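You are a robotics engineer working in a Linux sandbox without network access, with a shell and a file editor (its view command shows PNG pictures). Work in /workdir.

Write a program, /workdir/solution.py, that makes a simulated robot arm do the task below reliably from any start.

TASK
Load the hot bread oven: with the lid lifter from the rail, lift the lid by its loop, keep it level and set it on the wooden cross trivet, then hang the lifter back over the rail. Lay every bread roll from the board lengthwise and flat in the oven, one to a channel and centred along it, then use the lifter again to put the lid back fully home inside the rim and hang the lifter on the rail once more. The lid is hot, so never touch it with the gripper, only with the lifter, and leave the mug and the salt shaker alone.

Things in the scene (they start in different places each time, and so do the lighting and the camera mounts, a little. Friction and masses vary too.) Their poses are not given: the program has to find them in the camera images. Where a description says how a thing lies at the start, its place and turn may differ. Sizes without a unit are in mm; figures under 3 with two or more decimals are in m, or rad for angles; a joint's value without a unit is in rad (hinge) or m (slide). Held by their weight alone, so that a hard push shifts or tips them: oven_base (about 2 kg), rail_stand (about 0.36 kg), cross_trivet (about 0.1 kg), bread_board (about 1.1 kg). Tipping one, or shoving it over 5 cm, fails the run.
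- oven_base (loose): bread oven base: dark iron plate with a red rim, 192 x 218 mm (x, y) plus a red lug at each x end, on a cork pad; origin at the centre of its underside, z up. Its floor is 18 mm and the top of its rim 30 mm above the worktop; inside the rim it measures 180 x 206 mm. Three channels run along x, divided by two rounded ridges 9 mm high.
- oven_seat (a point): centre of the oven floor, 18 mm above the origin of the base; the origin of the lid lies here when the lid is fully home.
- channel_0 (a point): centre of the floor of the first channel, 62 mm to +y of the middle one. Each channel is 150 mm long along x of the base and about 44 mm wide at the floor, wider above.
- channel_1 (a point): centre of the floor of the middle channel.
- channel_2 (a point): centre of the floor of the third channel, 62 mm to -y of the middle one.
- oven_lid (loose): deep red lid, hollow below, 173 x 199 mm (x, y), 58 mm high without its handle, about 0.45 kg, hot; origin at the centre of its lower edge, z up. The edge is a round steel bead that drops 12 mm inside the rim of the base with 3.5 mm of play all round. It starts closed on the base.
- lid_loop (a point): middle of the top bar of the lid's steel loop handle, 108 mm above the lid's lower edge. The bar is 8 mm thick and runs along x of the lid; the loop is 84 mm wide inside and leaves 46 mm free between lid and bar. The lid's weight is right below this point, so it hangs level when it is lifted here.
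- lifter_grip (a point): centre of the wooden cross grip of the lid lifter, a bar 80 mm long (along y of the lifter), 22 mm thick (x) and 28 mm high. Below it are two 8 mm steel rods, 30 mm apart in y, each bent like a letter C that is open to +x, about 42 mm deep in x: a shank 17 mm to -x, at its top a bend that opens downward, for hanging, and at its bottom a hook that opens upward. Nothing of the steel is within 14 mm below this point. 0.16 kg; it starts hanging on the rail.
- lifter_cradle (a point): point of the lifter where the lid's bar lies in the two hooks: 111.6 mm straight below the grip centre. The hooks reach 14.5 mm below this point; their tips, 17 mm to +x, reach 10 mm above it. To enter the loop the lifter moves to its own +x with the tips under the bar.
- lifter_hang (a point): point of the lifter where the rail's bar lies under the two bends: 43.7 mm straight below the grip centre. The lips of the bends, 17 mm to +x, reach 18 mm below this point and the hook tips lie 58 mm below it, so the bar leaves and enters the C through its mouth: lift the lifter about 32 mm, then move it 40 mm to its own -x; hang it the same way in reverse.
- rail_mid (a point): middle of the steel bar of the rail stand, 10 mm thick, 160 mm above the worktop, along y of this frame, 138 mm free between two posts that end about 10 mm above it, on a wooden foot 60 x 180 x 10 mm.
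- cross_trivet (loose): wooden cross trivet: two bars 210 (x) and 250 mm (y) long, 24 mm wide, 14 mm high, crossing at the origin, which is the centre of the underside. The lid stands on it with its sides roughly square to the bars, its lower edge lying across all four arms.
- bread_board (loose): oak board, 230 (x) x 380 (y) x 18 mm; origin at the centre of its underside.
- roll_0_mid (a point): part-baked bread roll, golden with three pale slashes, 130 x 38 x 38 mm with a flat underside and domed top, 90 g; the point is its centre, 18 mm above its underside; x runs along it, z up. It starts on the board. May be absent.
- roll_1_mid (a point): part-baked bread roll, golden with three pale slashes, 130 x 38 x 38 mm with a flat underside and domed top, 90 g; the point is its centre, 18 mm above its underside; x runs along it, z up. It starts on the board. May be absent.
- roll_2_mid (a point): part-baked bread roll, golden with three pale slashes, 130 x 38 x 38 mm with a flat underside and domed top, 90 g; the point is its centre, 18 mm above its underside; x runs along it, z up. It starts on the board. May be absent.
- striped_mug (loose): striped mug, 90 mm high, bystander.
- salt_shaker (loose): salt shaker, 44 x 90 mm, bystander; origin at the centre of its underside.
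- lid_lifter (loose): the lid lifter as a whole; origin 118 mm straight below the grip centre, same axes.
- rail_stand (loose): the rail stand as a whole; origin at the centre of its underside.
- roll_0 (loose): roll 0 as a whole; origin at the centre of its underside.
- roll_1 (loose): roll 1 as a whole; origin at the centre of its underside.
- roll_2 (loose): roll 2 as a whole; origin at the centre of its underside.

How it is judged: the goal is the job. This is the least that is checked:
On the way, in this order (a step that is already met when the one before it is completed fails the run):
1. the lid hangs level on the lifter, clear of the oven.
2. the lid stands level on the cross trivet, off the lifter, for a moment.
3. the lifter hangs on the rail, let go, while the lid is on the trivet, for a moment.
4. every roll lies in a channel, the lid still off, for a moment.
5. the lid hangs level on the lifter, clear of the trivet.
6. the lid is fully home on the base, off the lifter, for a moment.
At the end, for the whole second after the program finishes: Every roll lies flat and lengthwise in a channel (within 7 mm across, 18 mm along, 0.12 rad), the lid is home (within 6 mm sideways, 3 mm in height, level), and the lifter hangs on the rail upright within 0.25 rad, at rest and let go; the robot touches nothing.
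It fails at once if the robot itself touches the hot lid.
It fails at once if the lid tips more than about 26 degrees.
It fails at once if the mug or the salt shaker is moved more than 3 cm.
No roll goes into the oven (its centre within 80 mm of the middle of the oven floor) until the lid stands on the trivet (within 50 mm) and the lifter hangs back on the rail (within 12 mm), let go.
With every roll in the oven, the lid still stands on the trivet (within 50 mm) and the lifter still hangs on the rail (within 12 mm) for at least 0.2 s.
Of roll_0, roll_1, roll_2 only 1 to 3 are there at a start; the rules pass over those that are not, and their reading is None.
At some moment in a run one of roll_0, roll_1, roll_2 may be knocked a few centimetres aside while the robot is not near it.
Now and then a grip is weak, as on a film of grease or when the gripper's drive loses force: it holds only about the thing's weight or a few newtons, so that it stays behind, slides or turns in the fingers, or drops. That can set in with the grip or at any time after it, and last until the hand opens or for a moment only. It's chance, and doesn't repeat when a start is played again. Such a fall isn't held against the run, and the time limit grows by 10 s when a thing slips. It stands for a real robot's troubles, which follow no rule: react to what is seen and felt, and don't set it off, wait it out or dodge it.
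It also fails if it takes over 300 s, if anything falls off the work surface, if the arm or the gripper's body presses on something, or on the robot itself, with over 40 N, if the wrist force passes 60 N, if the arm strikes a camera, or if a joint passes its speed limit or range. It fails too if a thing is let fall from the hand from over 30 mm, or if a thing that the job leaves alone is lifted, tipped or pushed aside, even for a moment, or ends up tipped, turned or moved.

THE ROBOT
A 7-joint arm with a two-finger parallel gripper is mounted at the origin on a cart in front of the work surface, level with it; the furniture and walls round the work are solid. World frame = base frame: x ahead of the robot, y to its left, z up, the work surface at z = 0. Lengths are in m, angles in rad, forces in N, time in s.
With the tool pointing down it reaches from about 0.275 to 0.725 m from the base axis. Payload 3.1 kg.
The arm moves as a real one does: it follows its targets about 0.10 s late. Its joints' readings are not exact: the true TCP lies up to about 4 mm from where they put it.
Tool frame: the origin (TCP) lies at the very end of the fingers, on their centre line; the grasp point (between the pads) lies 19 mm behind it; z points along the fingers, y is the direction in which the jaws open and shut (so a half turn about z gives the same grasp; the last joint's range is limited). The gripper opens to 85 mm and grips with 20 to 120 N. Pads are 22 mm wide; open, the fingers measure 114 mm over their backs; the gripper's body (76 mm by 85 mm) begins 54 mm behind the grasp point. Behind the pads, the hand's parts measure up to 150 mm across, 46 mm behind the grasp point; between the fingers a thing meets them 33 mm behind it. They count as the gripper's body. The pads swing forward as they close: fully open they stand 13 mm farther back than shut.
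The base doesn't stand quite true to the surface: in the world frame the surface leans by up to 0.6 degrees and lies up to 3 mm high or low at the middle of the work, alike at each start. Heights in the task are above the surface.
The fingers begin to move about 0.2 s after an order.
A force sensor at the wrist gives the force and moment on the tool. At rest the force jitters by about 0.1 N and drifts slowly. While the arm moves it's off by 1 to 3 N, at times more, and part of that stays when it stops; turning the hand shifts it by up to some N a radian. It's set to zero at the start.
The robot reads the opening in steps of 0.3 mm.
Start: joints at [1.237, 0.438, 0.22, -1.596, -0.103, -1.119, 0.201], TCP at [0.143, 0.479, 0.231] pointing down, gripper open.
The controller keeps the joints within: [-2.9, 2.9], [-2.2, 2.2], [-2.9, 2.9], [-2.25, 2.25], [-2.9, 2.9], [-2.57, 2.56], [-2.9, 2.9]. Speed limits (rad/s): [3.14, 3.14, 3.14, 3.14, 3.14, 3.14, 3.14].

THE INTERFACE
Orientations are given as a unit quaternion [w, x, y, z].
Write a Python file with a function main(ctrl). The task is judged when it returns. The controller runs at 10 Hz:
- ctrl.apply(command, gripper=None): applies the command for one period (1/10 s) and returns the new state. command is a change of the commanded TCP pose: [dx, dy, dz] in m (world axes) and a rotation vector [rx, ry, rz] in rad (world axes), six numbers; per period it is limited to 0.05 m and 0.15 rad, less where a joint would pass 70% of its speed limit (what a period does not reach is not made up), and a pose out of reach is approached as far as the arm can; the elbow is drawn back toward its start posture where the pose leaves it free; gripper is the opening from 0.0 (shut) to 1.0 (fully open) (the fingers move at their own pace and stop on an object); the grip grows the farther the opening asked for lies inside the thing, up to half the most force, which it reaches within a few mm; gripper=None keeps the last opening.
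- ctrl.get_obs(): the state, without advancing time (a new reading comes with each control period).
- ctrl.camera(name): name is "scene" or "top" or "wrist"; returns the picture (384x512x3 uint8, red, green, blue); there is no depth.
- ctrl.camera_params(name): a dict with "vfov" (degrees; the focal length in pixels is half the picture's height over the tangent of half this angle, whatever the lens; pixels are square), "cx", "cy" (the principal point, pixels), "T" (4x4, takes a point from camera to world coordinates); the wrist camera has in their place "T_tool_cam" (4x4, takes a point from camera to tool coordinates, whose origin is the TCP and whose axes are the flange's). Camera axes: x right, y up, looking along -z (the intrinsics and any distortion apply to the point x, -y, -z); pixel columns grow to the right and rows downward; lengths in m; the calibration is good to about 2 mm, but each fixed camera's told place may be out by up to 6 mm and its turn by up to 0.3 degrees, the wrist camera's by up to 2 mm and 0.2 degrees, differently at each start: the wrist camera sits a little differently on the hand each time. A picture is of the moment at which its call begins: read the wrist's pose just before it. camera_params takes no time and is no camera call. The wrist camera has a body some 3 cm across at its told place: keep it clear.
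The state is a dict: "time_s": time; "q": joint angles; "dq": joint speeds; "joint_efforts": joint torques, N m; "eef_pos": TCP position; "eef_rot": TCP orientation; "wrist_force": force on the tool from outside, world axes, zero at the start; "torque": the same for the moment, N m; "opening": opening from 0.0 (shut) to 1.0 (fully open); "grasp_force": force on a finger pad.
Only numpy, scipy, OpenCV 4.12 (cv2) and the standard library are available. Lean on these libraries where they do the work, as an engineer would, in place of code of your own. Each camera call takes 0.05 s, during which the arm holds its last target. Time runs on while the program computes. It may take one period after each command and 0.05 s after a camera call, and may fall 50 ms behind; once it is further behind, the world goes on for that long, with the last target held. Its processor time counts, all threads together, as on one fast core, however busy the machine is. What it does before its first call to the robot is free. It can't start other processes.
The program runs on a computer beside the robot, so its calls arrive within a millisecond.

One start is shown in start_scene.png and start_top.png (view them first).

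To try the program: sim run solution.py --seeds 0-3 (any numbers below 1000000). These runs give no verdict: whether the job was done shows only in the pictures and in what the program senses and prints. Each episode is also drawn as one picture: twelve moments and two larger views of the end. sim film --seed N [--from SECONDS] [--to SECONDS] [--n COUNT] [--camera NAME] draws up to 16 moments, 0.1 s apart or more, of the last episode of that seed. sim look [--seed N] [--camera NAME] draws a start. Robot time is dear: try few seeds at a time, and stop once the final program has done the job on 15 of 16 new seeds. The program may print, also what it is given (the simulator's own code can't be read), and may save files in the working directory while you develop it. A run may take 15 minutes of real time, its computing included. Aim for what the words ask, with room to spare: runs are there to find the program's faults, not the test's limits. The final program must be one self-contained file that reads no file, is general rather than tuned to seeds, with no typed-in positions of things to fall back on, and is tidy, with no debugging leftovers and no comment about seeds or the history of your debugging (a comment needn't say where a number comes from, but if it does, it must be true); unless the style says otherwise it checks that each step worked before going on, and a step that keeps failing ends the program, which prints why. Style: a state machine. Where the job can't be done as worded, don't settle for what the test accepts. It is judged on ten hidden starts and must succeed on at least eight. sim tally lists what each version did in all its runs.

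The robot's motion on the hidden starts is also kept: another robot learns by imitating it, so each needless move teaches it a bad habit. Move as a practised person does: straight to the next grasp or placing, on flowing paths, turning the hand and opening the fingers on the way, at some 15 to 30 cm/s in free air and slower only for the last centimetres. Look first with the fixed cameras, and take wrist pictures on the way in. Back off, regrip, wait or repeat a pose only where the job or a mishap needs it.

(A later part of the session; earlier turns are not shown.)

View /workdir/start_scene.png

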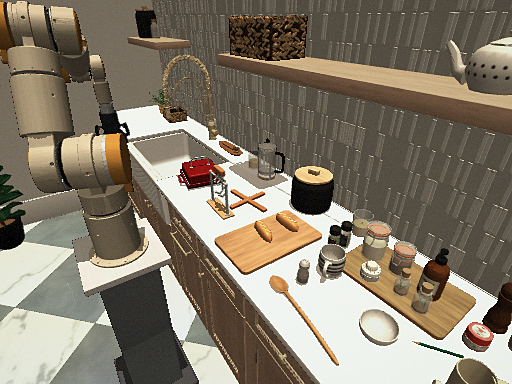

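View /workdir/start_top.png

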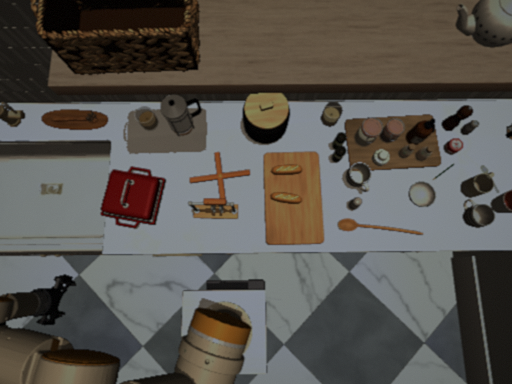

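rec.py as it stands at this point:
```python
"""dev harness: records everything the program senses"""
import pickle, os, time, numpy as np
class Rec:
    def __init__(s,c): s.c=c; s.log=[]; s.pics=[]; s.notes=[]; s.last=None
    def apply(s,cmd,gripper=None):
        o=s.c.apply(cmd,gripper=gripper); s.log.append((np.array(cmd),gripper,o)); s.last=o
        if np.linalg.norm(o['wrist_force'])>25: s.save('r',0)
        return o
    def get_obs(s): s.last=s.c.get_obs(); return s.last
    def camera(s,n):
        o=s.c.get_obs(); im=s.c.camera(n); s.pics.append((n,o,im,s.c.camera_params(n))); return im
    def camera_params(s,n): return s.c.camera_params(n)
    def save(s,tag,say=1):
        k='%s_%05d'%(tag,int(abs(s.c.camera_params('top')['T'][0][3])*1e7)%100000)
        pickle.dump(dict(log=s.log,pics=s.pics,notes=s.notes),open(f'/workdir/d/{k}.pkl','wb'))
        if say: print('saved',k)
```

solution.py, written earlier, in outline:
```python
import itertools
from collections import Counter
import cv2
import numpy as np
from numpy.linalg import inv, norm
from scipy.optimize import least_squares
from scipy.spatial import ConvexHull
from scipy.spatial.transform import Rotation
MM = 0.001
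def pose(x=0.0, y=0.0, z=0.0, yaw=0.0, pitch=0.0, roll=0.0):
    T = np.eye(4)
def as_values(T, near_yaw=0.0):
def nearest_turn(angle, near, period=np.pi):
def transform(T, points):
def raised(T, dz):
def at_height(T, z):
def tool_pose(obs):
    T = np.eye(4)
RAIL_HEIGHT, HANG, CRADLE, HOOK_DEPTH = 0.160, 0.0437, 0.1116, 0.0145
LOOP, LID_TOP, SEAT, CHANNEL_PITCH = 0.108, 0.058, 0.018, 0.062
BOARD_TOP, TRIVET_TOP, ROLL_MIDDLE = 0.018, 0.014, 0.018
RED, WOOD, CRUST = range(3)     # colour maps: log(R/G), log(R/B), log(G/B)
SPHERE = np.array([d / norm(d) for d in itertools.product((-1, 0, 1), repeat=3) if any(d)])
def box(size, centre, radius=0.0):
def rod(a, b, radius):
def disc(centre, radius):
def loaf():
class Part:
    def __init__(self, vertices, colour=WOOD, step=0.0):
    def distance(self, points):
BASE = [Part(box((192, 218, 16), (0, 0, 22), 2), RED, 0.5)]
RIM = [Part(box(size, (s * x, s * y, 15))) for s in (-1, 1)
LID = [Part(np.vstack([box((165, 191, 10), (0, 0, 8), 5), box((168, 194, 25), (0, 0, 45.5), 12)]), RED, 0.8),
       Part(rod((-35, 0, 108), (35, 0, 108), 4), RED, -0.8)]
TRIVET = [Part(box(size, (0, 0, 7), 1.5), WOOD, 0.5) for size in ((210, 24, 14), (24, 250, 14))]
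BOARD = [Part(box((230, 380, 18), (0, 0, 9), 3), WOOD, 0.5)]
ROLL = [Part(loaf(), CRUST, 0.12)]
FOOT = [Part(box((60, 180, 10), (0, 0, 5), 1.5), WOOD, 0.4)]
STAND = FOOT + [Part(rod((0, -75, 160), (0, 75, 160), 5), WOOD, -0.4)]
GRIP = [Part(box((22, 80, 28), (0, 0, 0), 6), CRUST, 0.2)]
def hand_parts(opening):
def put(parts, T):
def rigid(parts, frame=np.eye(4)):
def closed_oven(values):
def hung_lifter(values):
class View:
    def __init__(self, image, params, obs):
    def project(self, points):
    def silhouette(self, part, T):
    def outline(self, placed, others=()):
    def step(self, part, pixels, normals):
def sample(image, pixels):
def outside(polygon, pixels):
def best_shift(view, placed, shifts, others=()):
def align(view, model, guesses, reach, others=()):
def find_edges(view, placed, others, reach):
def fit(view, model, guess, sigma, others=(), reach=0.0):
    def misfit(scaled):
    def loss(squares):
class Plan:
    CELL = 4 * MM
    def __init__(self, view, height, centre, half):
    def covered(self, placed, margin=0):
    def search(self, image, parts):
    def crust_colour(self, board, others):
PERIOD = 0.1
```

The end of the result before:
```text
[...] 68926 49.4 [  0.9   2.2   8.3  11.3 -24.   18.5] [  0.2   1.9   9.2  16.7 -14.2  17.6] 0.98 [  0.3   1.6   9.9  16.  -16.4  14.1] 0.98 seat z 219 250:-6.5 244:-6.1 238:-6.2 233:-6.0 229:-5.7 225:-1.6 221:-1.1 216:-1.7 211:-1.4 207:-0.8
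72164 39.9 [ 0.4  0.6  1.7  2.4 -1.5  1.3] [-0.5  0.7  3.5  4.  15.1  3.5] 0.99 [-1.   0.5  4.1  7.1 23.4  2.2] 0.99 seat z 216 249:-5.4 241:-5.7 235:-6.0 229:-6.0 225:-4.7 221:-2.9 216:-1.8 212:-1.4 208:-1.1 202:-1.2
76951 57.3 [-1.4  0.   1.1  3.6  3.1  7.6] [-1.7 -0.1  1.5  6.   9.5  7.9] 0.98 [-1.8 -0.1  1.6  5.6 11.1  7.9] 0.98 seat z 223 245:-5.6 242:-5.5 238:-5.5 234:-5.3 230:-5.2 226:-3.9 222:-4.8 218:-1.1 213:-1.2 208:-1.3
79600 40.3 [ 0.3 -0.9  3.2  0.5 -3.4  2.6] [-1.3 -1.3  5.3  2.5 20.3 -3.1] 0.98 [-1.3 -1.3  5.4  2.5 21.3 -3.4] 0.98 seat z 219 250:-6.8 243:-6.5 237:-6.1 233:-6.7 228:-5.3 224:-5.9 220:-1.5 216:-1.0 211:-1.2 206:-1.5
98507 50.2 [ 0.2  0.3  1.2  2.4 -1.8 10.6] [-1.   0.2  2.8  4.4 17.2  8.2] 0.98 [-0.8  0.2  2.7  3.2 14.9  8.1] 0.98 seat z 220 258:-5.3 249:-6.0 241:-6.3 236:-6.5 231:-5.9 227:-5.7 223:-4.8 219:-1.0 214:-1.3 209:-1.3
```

```bash
cd /workdir && cat > t12.py <<'EOF'
from solution import *
import pickle
ims=[]
for k,t in (('60387',39.5),('48010',58.7),('68926',49.4),('05457',40.8),('22364',60.3),('17452',41.1),('76951',57.3),('05457',43.0)):
    d=pickle.load(open(f'd/r_{k}.pkl','rb'))
    n,o,im,p=min(d['pics'],key=lambda q:abs(q[1]['time_s']-t))
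    im=cv2.resize(cv2.convertScaleAbs(im[70:290,140:380,::-1],alpha=1.3),None,fx=2.1,fy=2.1,interpolation=cv2.INTER_CUBIC); cv2.putText(im,k,(5,15),0,.6,(255,0,0),2); ims.append(im)
cv2.imwrite('d/a.png',np.vstack([np.hstack(ims[:4]),np.hstack(ims[4:])]))
EOF
python3 t12.py; ls pics | head -50; python3 show.py r_60387 l 35.5 40.5 | cut -c1-110
```

View /workdir/d/a.png

```text
film_10_0.png
film_10_1.png
film_44_0.png
film_44_1.png
film_48_0.png
film_48_1.png
film_48_2.png
film_48_3.png
film_56_10.png
film_56_11.png
film_56_4.png
film_56_5.png
film_56_6.png
film_56_7.png
film_56_8.png
film_56_9.png
film_60_0.png
film_60_1.png
film_60_2.png
film_60_3.png
film_68_12.png
film_68_13.png
film_68_14.png
film_68_15.png
film_68_16.png
film_68_17.png
film_68_18.png
film_68_19.png
film_72_12.png
film_72_15.png
film_72_16.png
film_72_19.png
part_0_1.png
35.53 [ 579.2   11.1  205.5  -95.4 -100.4   -0.6] [ 0.5  0.6 -1.6] [-0.   0.1 -0. ] 21.1 58.6
35.63 [ 579.7   14.   212.1  -92.5 -101.7    0. ] [-0.3  0.6 -2.2] [0.01 0.12 0.  ] 21.1 58.6
35.73 [ 579.2   14.9  218.1  -92.1 -100.2    0.6] [ 0.1  0.9 -6.3] [ 0.05  0.14 -0.01] 21.1 59.6
35.83 [ 579.6   13.1  225.   -95.  -100.9    0.2] [ 0.4  0.6 -6.2] [ 0.05  0.24 -0.01] 21.1 59.6
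   -> hook_lid 623 [ 0.5796  0.0116  0.2907 -0.0981 -0.1     0.    ]
35.98 [ 580.4   11.1  233.   -98.3 -103.2    0.3] [ 1.   0.6 -6.2] [ 0.02 -0.02 -0.01] 21.1 59.6
36.08 [579.   10.6 238.2 -99.1 -98.9  -0.5] [-0.5  0.2 -6.2] [-0.01  0.48 -0.03] 21.1 59.6
36.18 [ 580.    10.6  246.5  -99.1 -101.5   -0.1] [ 0.4  0.3 -5.8] [-0.02  0.07 -0.  ] 21.1 59.6
36.28 [ 580.2   10.6  255.1  -99.3 -102.2    0.1] [-0.1  0.3 -5.7] [-0.    0.26  0.01] 21.1 59.6
   -> set_lid 641 [ 0.5796  0.2271  0.2906  0.009  -0.1    -0.    ]
36.43 [ 580.8   11.   264.6 -100.  -104.1    0.4] [ 1.  -0.2 -6.2] [-0.04 -0.06 -0.01] 21.1 59.6
36.53 [579.2  13.9 269.8 -99.2 -99.   -0.3] [-1.1  0.9 -6.4] [0.05 0.5  0.  ] 21.1 59.6
36.63 [ 580.3   17.6  277.  -100.5 -101.8   -0.3] [ 0.  -0.9 -5.7] [-0.16  0.04 -0.03] 21.1 59.6
36.73 [ 580.4   27.3  282.9  -95.6 -102.3   -0.3] [ 0.3 -0.3 -5.2] [-0.1   0.27 -0.02] 21.1 59.6
36.83 [ 580.2   42.1  286.8  -85.9 -101.7    0.3] [-0.3  0.3 -6.5] [-0.11  0.19 -0.01] 21.1 59.6
36.93 [ 580.1   59.2  289.3  -75.7 -101.4    0.2] [-0.  -0.5 -5.7] [-0.1   0.25 -0.02] 21.1 59.6
37.03 [ 580.    78.7  291.5  -65.2 -102.8    0.6] [-0.2 -0.  -5.2] [-0.06  0.25 -0.01] 21.1 59.6
37.13 [ 580.3  100.8  294.4  -53.2 -107.3    1.7] [ 0.3 -0.3 -5.3] [ 0.03  0.21 -0.01] 21.1 59.6
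37.23 [ 580.3  122.8  295.   -41.7 -108.4    2.2] [-0.9 -0.2 -5.4] [ 0.06  0.22 -0.  ] 21.1 59.6
37.33 [ 580.   144.3  294.6  -30.9 -107.3    2.1] [-0.5  0.8 -5.8] [ 0.04  0.27 -0.01] 21.1 59.6
   -> set_lid 642 [ 0.5075  0.3141  0.2907  0.1175 -0.1     0.    ]
37.43 [ 579.8  165.7  294.3  -19.9 -107.2    2.2] [ 0.2  1.4 -5.9] [ 0.01  0.19 -0.01] 21.1 59.6
37.53 [ 577.5  186.3  292.9   -7.9 -105.2    1.8] [ 0.1  1.2 -5.9] [ 0.    0.12 -0.01] 21.1 59.6
37.63 [ 572.8  206.1  291.2    5.6 -102.1    0.8] [-0.2  0.9 -7. ] [ 0.    0.2  -0.01] 21.1 59.6
37.73 [ 566.3  225.7  290.6   21.  -101.2    0.5] [ 0.6  0.7 -7. ] [-0.01  0.2  -0.  ] 21.1 59.6
37.83 [ 559.4  245.5  291.    37.1 -103.     2.3] [ 1.   0.4 -5.5] [0.03 0.12 0.  ] 21.1 59.6
   -> set_lid 643 [ 0.5075  0.3141  0.2488  0.1175 -0.1     0.    ]
37.93 [548.7 263.4 288.6  55.5 -98.    0.3] [ 0.7  2.1 -6.6] [0.15 0.04 0.  ] 21.1 59.6
38.03 [536.2 277.7 286.1  73.5 -93.1  -2.4] [-1.6  2.  -5.4] [ 0.07  0.47 -0.  ] 21.1 59.6
38.13 [527.1 290.  285.2  88.7 -98.   -1.1] [ 1.   0.4 -4.6] [0.07 0.14 0.  ] 21.1 59.6
38.23 [519.  299.9 282.5 101.2 -99.4  -0.1] [-0.5  0.8 -6.1] [ 0.04  0.32 -0.01] 21.1 59.6
38.33 [513.  308.  277.6 111.4 -99.9   1.2] [-0.2  1.1 -6. ] [0.04 0.25 0.02] 21.1 59.6
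   -> set_lid 644 [ 0.5075  0.3141  0.1938  0.1175 -0.1     0.    ]
38.43 [ 509.1  312.6  272.7  116.9 -101.4    2. ] [-0.4  1.3 -5.9] [0.07 0.37 0.01] 21.1 59.6
38.53 [ 508.6  313.8  268.6  117.6 -106.2    2.5] [-0.1  1.1 -5.3] [0.03 0.25 0.  ] 21.1 59.6
38.63 [ 508.8  313.2  260.8  116.2 -105.3    1.6] [ 0.1  0.7 -5. ] [-0.01  0.18 -0.02] 21.1 59.6
38.73 [ 508.3  312.4  251.8  115.5 -101.    -0.3] [ 0.3  0.6 -6.2] [-0.05  0.26 -0.01] 21.1 59.6
38.83 [508.  312.6 244.7 116.  -99.5  -0.7] [ 0.4  0.3 -5.7] [-0.05  0.22 -0.02] 21.1 59.6
38.93 [507.9 313.1 239.1 116.5 -99.4  -0.6] [-0.1  0.4 -5.6] [-0.04  0.22 -0.  ] 21.1 59.6
39.03 [507.8 313.4 234.1 117.  -99.4  -0.4] [-0.1  0.4 -5.6] [-0.01  0.23  0.  ] 21.1 59.6
39.13 [507.7 313.7 229.7 117.2 -99.6  -0.3] [-0.2  0.7 -5.8] [ 0.01  0.23 -0.01] 21.1 59.6
39.23 [507.8 313.3 225.4 117.1 -99.8  -1. ] [-0.9 -0.2 -2.1] [-0.1   0.21 -0.01] 21.1 60.2
39.33 [ 508.3  314.2  221.4  117.3 -101.6    0.5] [ 0.1  0.9 -1.1] [ 0.01  0.11 -0.  ] 21.1 60.2
39.43 [ 507.8  314.1  216.5  117.5 -100.5    0.2] [ 0.3  0.6 -1.9] [-0.01  0.13 -0.01] 21.1 60.2
39.53 [507.6 314.  211.7 117.5 -99.7  -0.1] [ 0.3  0.2 -1.7] [-0.01  0.14 -0.01] 21.1 60.2
   -> set_lid 650 [ 0.5128  0.2694  0.1938  0.1175 -0.1     0.    ]
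39.68 [507.2 313.7 206.4 117.8 -98.5  -0.6] [-0.4  0.4 -1.3] [-0.03  0.14 -0.01] 21.1 60.2
39.78 [ 507.8  313.   203.7  116.7 -100.3    0.5] [-0.4  1.1 -1.7] [ 0.02  0.11 -0.01] 21.1 60.2
39.88 [ 507.5  310.9  200.3  118.2 -100.    -1. ] [-0.1  0.9 -1.6] [-0.04  0.12 -0.01] 21.1 60.2
39.98 [ 507.3  308.9  197.9  123.  -100.7   -2.2] [-0.3  1.  -1.7] [0.   0.14 0.01] 21.1 60.2
40.08 [ 507.9  304.9  195.5  124.9 -100.5   -2.9] [ 0.7  0.9 -1.7] [ 0.03  0.11 -0.01] 21.1 60.2
40.18 [508.4 297.9 192.4 121.1 -96.6  -2.9] [-0.1  0.4 -1.6] [-0.02  0.12 -0.  ] 21.1 60.2
   -> hang_lifter 572 [ 0.5128  0.2694  0.305   0.1175 -0.1     0.    ]
40.28 [508.9 289.9 190.8 117.8 -92.7  -3.5] [-0.2  0.2 -3.3] [-0.05  0.15 -0.01] 21.1 60.2
40.38 [511.4 284.2 196.  115.7 -98.    0.2] [-0.3  0.6 -2.7] [-0.09  0.15 -0.01] 21.1 60.2
40.48 [ 512.   278.9  204.1  115.4 -100.4    0.9] [ 0.1  0.6 -1.9] [-0.01  0.1  -0.01] 21.1 60.2
```

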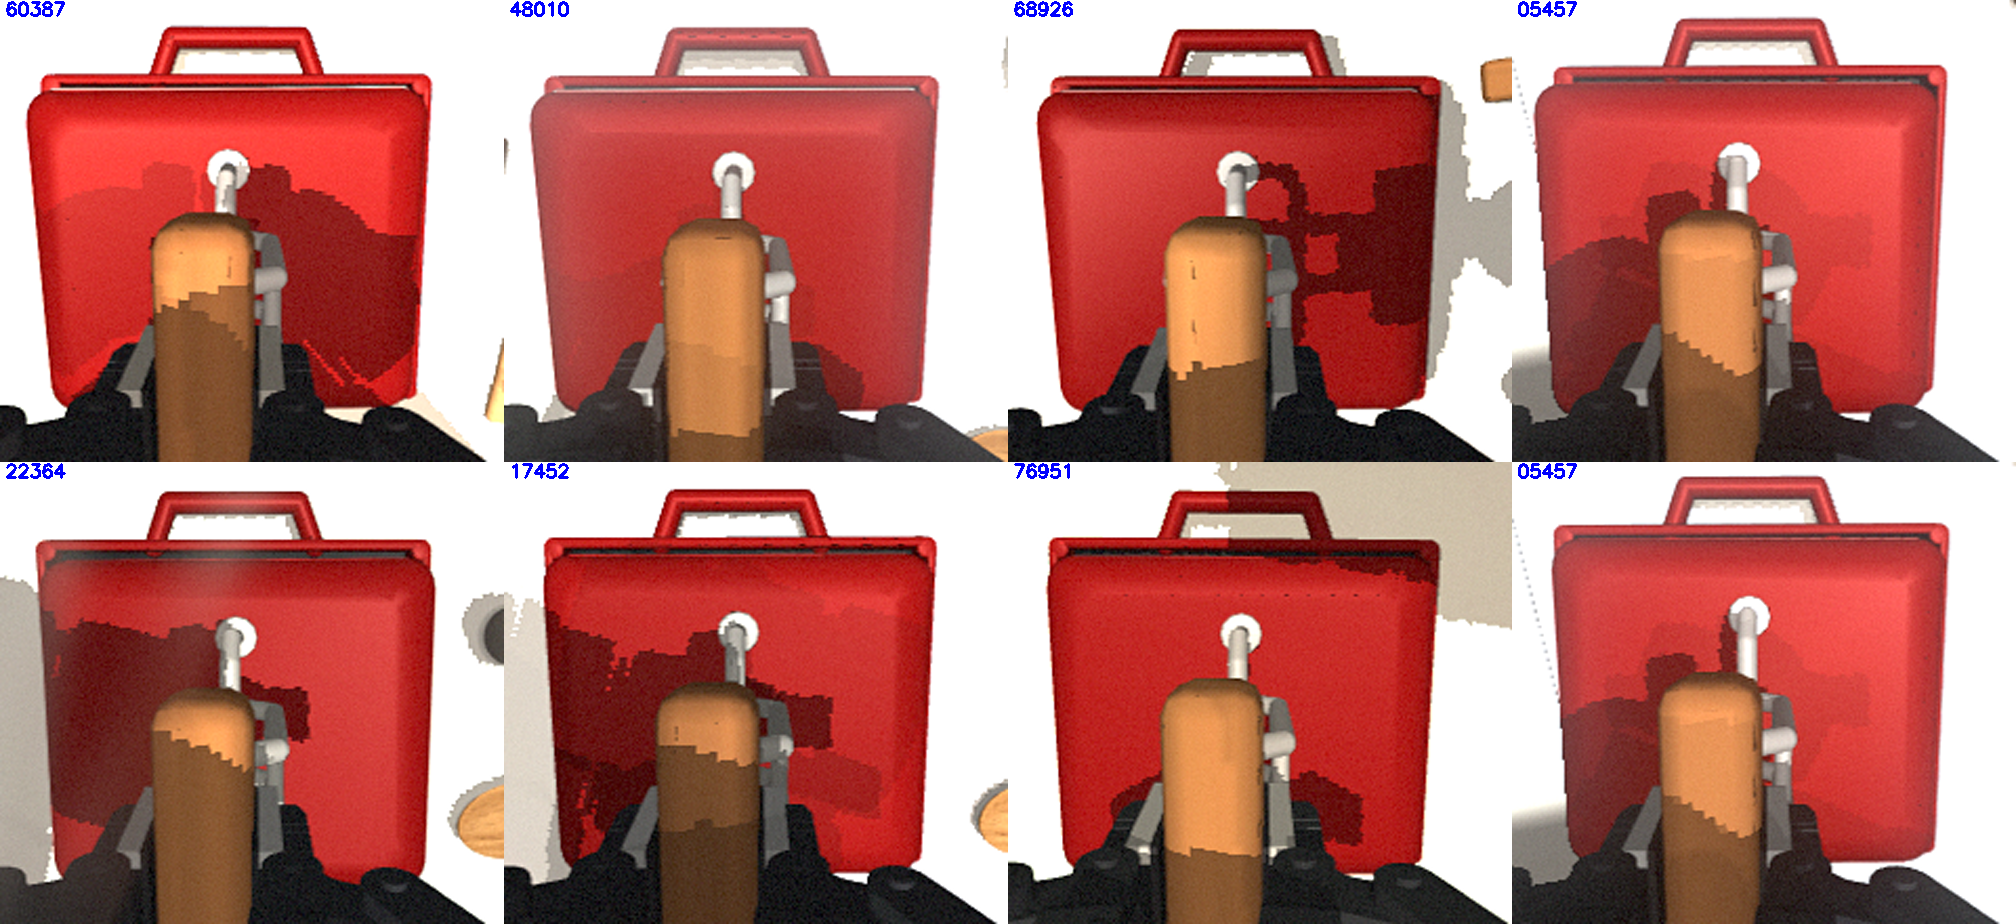

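```bash
cd /workdir && cat > swing.py <<'EOF'
import sys,traceback; sys.path.insert(0,'/workdir')
import numpy as np
from rec import Rec
import solution as S
from solution import *
class J(Job):
    def watch(s,n,tag):
        out=[]
        for i in range(n):
            s.arm.tick(); o=s.arm.obs; v=s.arm.look()
            cradle=s.held()@pose(z=-CRADLE,yaw=-np.pi/2)
            out.append((o['time_s'],v,cradle,s.held(),o))
        s.todo.append((tag,out))
    def carry_lid(s):
        if not s.loaded: s.watch(10,'lifted')
        return Job.carry_lid(s)
    def set_lid(s):
        s.move_lid(s.lid_goal()+(0,0,.033,0),.09); s.arm.wait(3); s.watch(18,'arrived')
        if s.loaded: return None
        return Job.set_lid(s)
    def hang_lifter(s):
        s.rolls=[]; return s.lift_lid
def main(c):
    c=Rec(c); j=J(c); j.todo=[]; j.run()
    for tag,out in j.todo:
        print(tag); g=np.zeros(6)
        for t,v,cr,held,o in out:
            for k in range(2): g,sh=fit(v,lambda x:put(LID,cr@pose(*x)@pose(z=-LOOP)),g,(0.005,0.003,0.004,0.03,0.03,0.05),put(GRIP,held)+put(BASE[:1],pose(*j.oven)))
            w=as_values(cr@pose(*g)@pose(z=-LOOP))
            print('%.2f'%t,(g*1e3).round(1),'%.2f'%sh,'world',(w*1e3).round(1),'cr',(cr[:2,3]*1e3).round(1),o['torque'].round(3)[0],o['wrist_force'].round(2)[1])
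    print(j.oven); c.save('w')
np.set_printoptions(suppress=True,linewidth=200)
EOF
sim run swing.py --seeds 8,9 | grep -v drawn
```

```text
seed 8: ran (27.84 s, 1.34 s of it while the program computed)
  peaks (forces smoothed over 0.04 s; joint_speed as a share of its limit): {'wrist_N': 6.5, 'joint_speed': 0.57}
  printed:
    Done: the oven is loaded and closed, and the lifter is on the rail.
    lifted
    9.97 [ 2.1 -0.4  0.1  0.3 -8.4  3.6] 0.98 world [512.6 313.3  67.6 116.2 -12.3   5.3] cr [509.2 312.7] 0.057 0.97
    10.12 [ 2.1 -0.4 -0.   0.6  0.2  3.7] 0.98 world [510.3 312.6  72.9 116.6  -1.1   4.4] cr [508.1 312.3] 0.034 1.19
    10.28 [ 2.1 -0.4  0.1 -0.2  1.6  7.2] 0.98 world [510.1 313.   78.4 115.8   0.4   7.8] cr [508.1 312.3] 0.021 1.39
    10.43 [ 2.2 -0.4  0.  -0.2  0.  12.9] 0.98 world [510.2 313.6  82.7 116.   -1.1  13.3] cr [508.1 312.4] 0.03 1.3
    10.57 [ 2.2 -0.5  0.1  0.5 -0.4 13.8] 1.00 world [510.1 313.7  86.1 116.8  -1.2  14.1] cr [507.9 312.4] 0.009 0.76
    10.72 [ 2.1 -0.4 -0.   0.3 -2.1  9.7] 0.99 world [510.1 313.4  88.3 116.5  -2.8  10. ] cr [507.9 312.4] 0.001 0.58
    10.88 [ 2.2 -0.5  0.   0.5 -0.4 11.2] 0.98 world [509.8 313.4  89.3 116.9  -0.7  11.3] cr [507.7 312.4] -0.009 0.74
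    11.03 [ 2.1 -0.4  0.   0.3 -0.7 11.9] 0.99 world [510.1 313.9  89.5 116.7  -1.3  12.3] cr [507.9 312.7] -0.012 0.8
    11.18 [ 2.1 -0.5  0.   0.2 -1.1 12.2] 0.97 world [510.4 314.2  90.  116.6  -2.3  13.1] cr [508.2 313. ] -0.025 0.73
    11.32 [ 2.2 -0.4  0.1  0.1  0.3 11.5] 0.97 world [510.7 314.4  90.4 116.5  -1.5  12.8] cr [508.4 313.2] -0.021 0.89
    arrived
    13.68 [  2.1  -0.4   0.   -0.2   0.8 -12.7] 1.00 world [576.5  13.8  55.  -92.7   3.2  -9.9] cr [574.8  15.4] 0.058 1.46
    13.82 [ 2.1 -0.5  0.1  0.2  2.3 23. ] 1.00 world [577.   15.   51.5 -94.5   4.2  22.9] cr [575.2  13.2] -0.0 1.0
    13.97 [ 2.  -0.4  0.1 -0.1 -0.9  4.9] 1.00 world [578.   13.6  49.7 -93.8  -0.3   4.7] cr [576.   13.6] 0.032 0.77
    14.12 [ 2.  -0.4  0.2 -0.2 -2.3  1.8] 1.00 world [578.4  13.3  49.  -93.4  -1.8   1.4] cr [576.3  13.7] 0.019 1.01
    14.28 [ 2.1 -0.4  0.1  0.2 -0.2 13.6] 1.00 world [578.3  14.6  48.6 -92.8   0.8  13.1] cr [576.2  13.8] 0.044 1.25
    14.43 [ 2.1 -0.4  0.2  0.4  1.6 11.7] 1.00 world [577.7  14.3  48.1 -92.7   3.7  11.1] cr [575.9  13.7] 0.035 0.62
    14.57 [ 1.9 -0.4  0.2  0.1 -0.6  3.3] 1.00 world [577.3  13.4  47.6 -93.1   2.4   2.6] cr [575.7  13.6] 0.032 1.07
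    14.72 [ 2.1 -0.4  0.   0.8 -2.   7.1] 1.00 world [577.9  13.8  47.2 -92.3   0.8   6.7] cr [575.9  13.7] 0.023 0.81
    14.88 [ 2.  -0.5  0.   0.9 -2.8 13.3] 1.00 world [578.7  14.4  48.6 -92.3  -2.3  13.1] cr [576.4  13.7] 0.023 0.95
    15.03 [ 2.1 -0.4  0.1  0.2 -1.7  8.1] 1.00 world [579.3  13.9  50.  -93.   -3.4   8.2] cr [576.8  13.7] 0.022 0.9
    15.18 [ 2.1 -0.4  0.1  0.4 -1.   6.1] 1.00 world [579.2  13.7  50.2 -92.9  -2.9   6.2] cr [576.8  13.7] 0.023 0.84
    15.32 [ 1.9 -0.4 -0.   0.8 -1.2  8.3] 1.00 world [578.8  14.   49.9 -92.5  -2.6   8.4] cr [576.6  13.7] 0.021 0.86
    15.47 [ 2.  -0.4  0.1  0.6  0.1  8.4] 1.00 world [578.6  13.9  49.7 -92.7  -0.9   8.4] cr [576.5  13.6] 0.023 0.88
    15.62 [ 2.2 -0.5  0.2  1.1  3.6  8.5] 1.00 world [578.3  13.9  49.6 -92.3   3.    8.5] cr [576.4  13.6] 0.033 0.99
    15.78 [ 2.1 -0.5  0.1  0.4  1.   8.3] 1.00 world [578.4  13.9  49.5 -93.    0.7   8.3] cr [576.3  13.6] 0.025 0.92
    15.93 [ 2.1 -0.4  0.2 -0.3  1.6  7.8] 1.00 world [578.3  13.9  49.4 -93.7   1.5   7.7] cr [576.3  13.6] 0.038 0.92
    16.07 [ 2.  -0.4  0.1  0.5 -2.8  7.7] 1.00 world [579.   13.9  49.3 -92.8  -3.5   7.9] cr [576.6  13.7] 0.017 1.05
    16.23 [ 2.  -0.4  0.1  0.4 -2.7  8.6] 1.00 world [578.9  14.   49.2 -93.   -3.2   8.7] cr [576.5  13.7] 0.013 0.81
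    arrived
    22.93 [ 0.3 -0.5 -1.3  1.7 -1.2 17.8] 0.99 world [510.4 314.1  64.4 117.6  -7.9  19.4] cr [509.4 312.3] -0.012 0.71
    23.07 [ 2.2 -0.5 -1.2  0.9 -8.5 26.2] 0.83 world [511.2 314.7  58.2 116.1 -10.5  26.8] cr [508.2 311.9] -0.07 0.36
    23.23 [ 3.5 -0.5 -1.2  1.4 -6.2 12.5] 0.80 world [511.6 313.7  54.2 117.1  -5.7  12.8] cr [507.6 312.3] -0.056 0.09
    23.38 [ 4.4 -0.6 -1.2  4.6 -3.3  8. ] 0.80 world [511.9 313.5  52.6 120.4  -2.2   8.2] cr [507.3 312.7] -0.022 0.73
    23.52 [ 4.5 -0.4 -1.2  1.4 -5.7 15.3] 0.77 world [511.6 314.4  52.4 117.   -3.9  15.1] cr [506.8 312.7] -0.011 0.46
    23.68 [ 5.1 -0.5 -1.2  2.7 -3.2 16.3] 0.78 world [511.4 314.2  52.2 119.5  -0.9  15.4] cr [506.4 312.4] -0.001 0.74
    23.82 [ 5.6 -0.4 -1.2  0.8 -5.   9.6] 0.76 world [511.8 313.2  51.9 118.5  -2.1   8. ] cr [506.  312.1] -0.012 0.57
    23.98 [ 4.4 -0.4 -1.1  0.4 -7.8  6.9] 0.80 world [512.  313.6  52.8 118.2  -6.8   6.5] cr [507.  312.7] -0.022 0.55
    24.12 [ 3.3 -0.4 -1.   0.9 -8.5 15.2] 0.81 world [511.8 315.1  53.6 118.5  -9.   15.8] cr [507.7 313.3] -0.001 0.55
    24.27 [ 3.3 -0.4 -1.2  1.3 -9.3 15.7] 0.82 world [512.2 315.3  53.6 118.7 -10.2  16.6] cr [507.9 313.5] -0.03 0.35
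    24.43 [ 3.6 -0.5 -1.1  1.1 -4.9  8.6] 0.81 world [512.  314.5  53.7 118.4  -5.9   9.4] cr [507.9 313.4] -0.011 0.81
    24.57 [ 3.5 -0.5 -1.1  0.5 -5.7  9.6] 0.81 world [512.  314.5  53.6 117.7  -6.5  10.3] cr [507.8 313.4] -0.022 0.77
    24.73 [ 3.4 -0.5 -1.1  0.7 -7.2 13.8] 0.81 world [511.8 314.9  53.7 117.9  -7.9  14.4] cr [507.7 313.3] -0.025 0.71
    24.88 [ 3.3 -0.5 -1.1  0.7 -7.9 12.3] 0.81 world [511.8 314.6  53.5 117.9  -8.4  12.8] cr [507.7 313.2] -0.014 0.55
    25.02 [ 3.2 -0.5 -1.2  1.1 -9.8 11. ] 0.81 world [511.8 314.4  53.4 118.2 -10.3  11.4] cr [507.6 313.2] -0.02 0.88
    25.18 [ 3.2 -0.5 -1.2  0.9 -9.7 11.2] 0.82 world [511.7 314.4  53.4 118.  -10.1  11.6] cr [507.6 313.1] -0.016 0.96
    25.32 [ 3.3 -0.5 -1.1  1.2 -8.6 11.9] 0.82 world [511.6 314.4  53.5 118.4  -9.   12.2] cr [507.5 313.1] -0.013 0.59
    25.48 [ 3.2 -0.4 -1.2  1.2 -9.3 11.7] 0.81 world [511.6 314.4  53.4 118.4  -9.7  12. ] cr [507.5 313.1] -0.019 0.67
    [0.50748871 0.31259762 0.00221909 0.116781  ]
    saved w_60387
seed 9: ran (28.03 s, 1.63 s of it while the program computed)
  peaks (forces smoothed over 0.04 s; joint_speed as a share of its limit): {'wrist_N': 8.8, 'joint_speed': 0.31}
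  printed:
    Done: the oven is loaded and closed, and the lifter is on the rail.
    lifted
    10.49 [  0.4   1.1   1.7   0.4 -21.5   9. ] 0.95 world [ 532.9 -300.8   67.4  114.1  -24.6    7. ] cr [ 530.1 -303. ] -0.073 -0.49
    10.64 [  1.8   1.    1.8   0.8 -11.9   2. ] 0.82 world [ 531.8 -301.1   73.3  114.5  -12.3    1.2] cr [ 528.8 -302.6] -0.097 -0.92
    10.79 [  0.7   1.1   1.7   0.2 -17.5   9.4] 0.92 world [ 531.4 -300.    78.9  114.1  -18.1    8.8] cr [ 529.1 -302.4] -0.063 -0.7
    10.94 [  0.5   1.    1.8   0.6 -18.5  15.4] 0.92 world [ 531.3 -299.3   83.5  114.6  -19.    14.9] cr [ 529.  -302.2] -0.049 -0.8
    11.09 [  0.3   1.    1.8   0.8 -18.1  11. ] 0.93 world [ 530.9 -299.7   87.3  114.9  -18.4   10.6] cr [ 528.9 -302.1] -0.068 -0.36
    11.24 [  0.2   1.1   1.7   0.9 -14.8   7.8] 0.92 world [ 530.5 -300.    89.9  115.   -15.2    7.5] cr [ 528.9 -302. ] -0.058 -0.69
    11.39 [  0.1   1.    1.7   1.1 -15.7  10.1] 0.92 world [ 530.4 -299.5   91.   115.4  -15.9   10.1] cr [ 528.9 -301.8] -0.033 -0.6
    11.54 [ -0.    1.    1.7   1.3 -11.6  12.9] 0.93 world [ 530.7 -299.6   91.5  115.5  -13.    12.3] cr [ 529.6 -302.1] -0.033 -0.53
    11.69 [ 0.1  1.2  1.6 -2.  -5.6  7.8] 0.94 world [ 531.  -300.4   92.2  112.    -8.4    6.5] cr [ 530.3 -302.4] -0.037 -0.48
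    11.84 [ 0.1  1.1  1.7 -0.2 -7.2  3.9] 0.95 world [ 531.  -300.7   92.2  113.9   -9.6    2.7] cr [ 530.  -302.3] -0.067 -0.72
    arrived
    13.99 [-0.2  1.1  1.8 -1.6 -5.5 16.3] 0.85 world [ 583.6  -26.1   52.5 -149.9   -3.5   15.4] cr [583.  -28.8] 0.012 -0.24
    14.14 [-0.3  1.1  1.7 -1.2 -5.7  1.7] 0.85 world [ 583.6  -27.    48.7 -149.    -4.1    1.1] cr [583.3 -28.2] 0.032 -0.31
    14.29 [-0.2  1.1  1.7 -0.4 -7.1 12.3] 0.82 world [ 584.7  -25.5   46.9 -147.7   -6.8   12. ] cr [583.8 -27.7] 0.044 -0.47
    14.44 [-0.2  1.   1.7 -0.3 -7.3 17.3] 0.84 world [ 584.7  -24.7   46.1 -147.3   -7.    17.1] cr [583.7 -27.5] 0.053 -0.61
    14.59 [-0.1  1.1  1.7 -0.8 -6.   7.7] 0.85 world [ 584.5  -25.8   46.1 -148.2   -5.7    7.4] cr [583.7 -27.6] 0.019 -0.68
    14.74 [-0.2  1.1  1.7 -0.8 -7.   4.6] 0.82 world [ 584.5  -26.2   46.1 -148.4   -6.8    4.2] cr [583.8 -27.6] 0.032 -0.75
    14.89 [-0.1  1.1  1.7 -1.2 -4.9 13.2] 0.82 world [ 583.8  -25.3   45.8 -148.9   -3.7   12.5] cr [583.2 -27.6] 0.042 -0.39
    15.04 [-0.1  1.   1.7 -0.  -6.8 12.9] 0.82 world [ 584.   -25.4   45.8 -147.8   -5.7   12.2] cr [583.2 -27.6] 0.043 -0.47
    15.19 [-0.1  1.1  1.7 -1.  -6.7  8.1] 0.85 world [ 584.   -25.8   45.8 -148.9   -5.6    7.4] cr [583.2 -27.6] 0.032 -0.41
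    15.34 [-0.2  1.1  1.8 -0.6 -6.7  3.9] 0.84 world [ 584.1  -25.2   45.9 -147.2   -5.5    4. ] cr [583.4 -26.7] 0.04 -0.35
    15.49 [-0.1  1.1  1.7 -1.1 -6.4 13.6] 0.83 world [ 584.3  -23.7   45.7 -147.1   -5.2   14.1] cr [583.5 -26.3] 0.078 -0.26
    15.64 [-0.2  1.1  1.7 -0.4 -8.1 14.2] 0.83 world [ 584.6  -23.8   45.8 -145.9   -7.1   14.2] cr [583.7 -26.3] 0.02 -0.78
    15.79 [-0.2  1.1  1.7 -0.8 -8.   3.4] 0.83 world [ 584.6  -24.8   45.8 -146.3   -7.3    3.6] cr [583.8 -26.2] 0.003 -0.56
    15.94 [-0.2  1.2  1.7 -1.  -7.4  7.7] 0.83 world [ 585.5  -24.3   46.8 -146.7   -8.7    8.3] cr [584.4 -26.2] 0.057 -0.27
    16.09 [-0.2  1.   1.7 -0.6 -4.4 19.5] 0.85 world [ 584.9  -24.3   47.  -148.3   -5.8   19.9] cr [584.  -27.4] 0.041 -0.42
    16.24 [-0.2  1.1  1.7 -0.7 -6.8  5.4] 0.82 world [ 585.   -26.5   47.1 -149.7   -8.3    5.7] cr [584.  -28.1] 0.014 -0.42
    16.39 [-0.2  1.1  1.8 -1.  -7.4 -1.2] 0.84 world [ 585.   -27.    47.1 -149.9   -8.9   -0.6] cr [584.1 -27.9] 0.005 -0.38
    16.54 [-0.1  1.   1.7 -0.1 -6.6 17.8] 0.83 world [ 585.4  -25.1   47.1 -148.5   -8.4   18. ] cr [584.3 -27.9] 0.02 -0.75
    arrived
    22.94 [  0.7   1.1   1.7  -0.7 -23.9   2. ] 0.95 world [ 533.4 -297.8   56.7  116.5  -24.     5.5] cr [ 530.4 -299.9] 0.02 0.79
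    23.09 [ 3.8  1.   1.8  1.3 -7.3 17.2] 0.83 world [ 532.9 -297.1   52.2  116.5   -5.7   20.8] cr [ 528.9 -300.8] 0.003 -0.68
    23.24 [  2.8   1.1   1.8   0.6 -16.5  -1.1] 0.82 world [ 533.8 -299.5   50.3  115.3  -16.6    1.7] cr [ 529.4 -301.3] -0.06 -0.34
    23.39 [  2.6   1.1   1.8  -0.2 -18.8  -5.3] 0.82 world [ 533.8 -300.4   49.4  114.9  -18.6   -3.5] cr [ 529.3 -301.7] -0.037 -0.39
    23.54 [  3.8   1.    1.8   0.5 -11.   10. ] 0.80 world [ 533.6 -299.8   49.5  116.1   -9.9   10.1] cr [ 529.  -302.5] -0.015 -0.06
    23.69 [  4.2   1.    1.8   0.6 -10.2   6.5] 0.79 world [ 533.8 -300.9   49.6  116.2   -8.8    5.6] cr [ 528.8 -303. ] -0.005 -0.49
    23.84 [ 5.4  1.1  1.8  1.3 -6.6 -0.9] 0.77 world [ 533.6 -302.4   49.4  115.5   -4.3   -1.9] cr [ 527.9 -304. ] -0.047 -0.47
    23.99 [ 5.3  1.1  1.7  0.9 -7.  -1.5] 0.77 world [ 533.6 -302.4   49.3  115.1   -5.    -2. ] cr [ 527.9 -304. ] -0.06 -0.66
    24.14 [  4.1   1.    1.8  -0.  -10.9   4.9] 0.79 world [ 533.8 -300.8   49.3  115.9   -9.9    5.2] cr [ 528.8 -302.9] -0.031 -0.51
    24.29 [  3.3   1.1   1.8  -0.1 -12.1   8.5] 0.83 world [ 533.5 -299.9   49.3  116.5  -11.5    9.3] cr [ 529.2 -302.5] -0.026 -0.32
    24.44 [  3.9   1.    1.8   0.3 -10.1  -0.1] 0.80 world [ 533.7 -300.4   49.1  116.5   -9.1    1.5] cr [ 529.  -302.2] -0.041 -0.17
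    24.59 [  2.7   1.    1.8   0.8 -17.2   4.9] 0.83 world [ 533.7 -300.8   50.6  116.7  -17.7    4.2] cr [ 529.3 -302.8] -0.034 -0.5
    24.74 [  2.3   1.    1.8   0.3 -18.3   3.9] 0.84 world [ 533.9 -301.1   51.3  115.8  -19.8    2.6] cr [ 529.6 -302.9] -0.027 -0.47
    24.89 [  2.4   1.    1.8   0.4 -16.4   3.4] 0.83 world [ 533.9 -301.    51.3  115.7  -18.     2.4] cr [ 529.7 -302.8] -0.028 -0.41
    25.04 [  2.9   1.    1.8   0.8 -14.    4.5] 0.82 world [ 533.7 -301.    51.   116.2  -14.9    3.4] cr [ 529.3 -302.9] -0.042 -0.57
    25.19 [  2.9   1.    1.8   0.7 -15.1   4.4] 0.82 world [ 533.7 -300.9   51.   116.2  -15.9    3.5] cr [ 529.3 -302.8] -0.021 -0.11
    25.34 [  2.9   1.    1.8   0.5 -14.6   4.1] 0.81 world [ 533.7 -300.9   50.9  115.9  -15.5    3.3] cr [ 529.4 -302.8] -0.031 -0.42
    25.49 [  2.8   1.    1.8   0.6 -15.    4.2] 0.82 world [ 533.8 -301.    50.9  116.   -16.     3.4] cr [ 529.4 -302.9] -0.053 -0.54
    [ 0.52887519 -0.30161743 -0.00092963  0.11454165]
    saved w_48010
2 run
```

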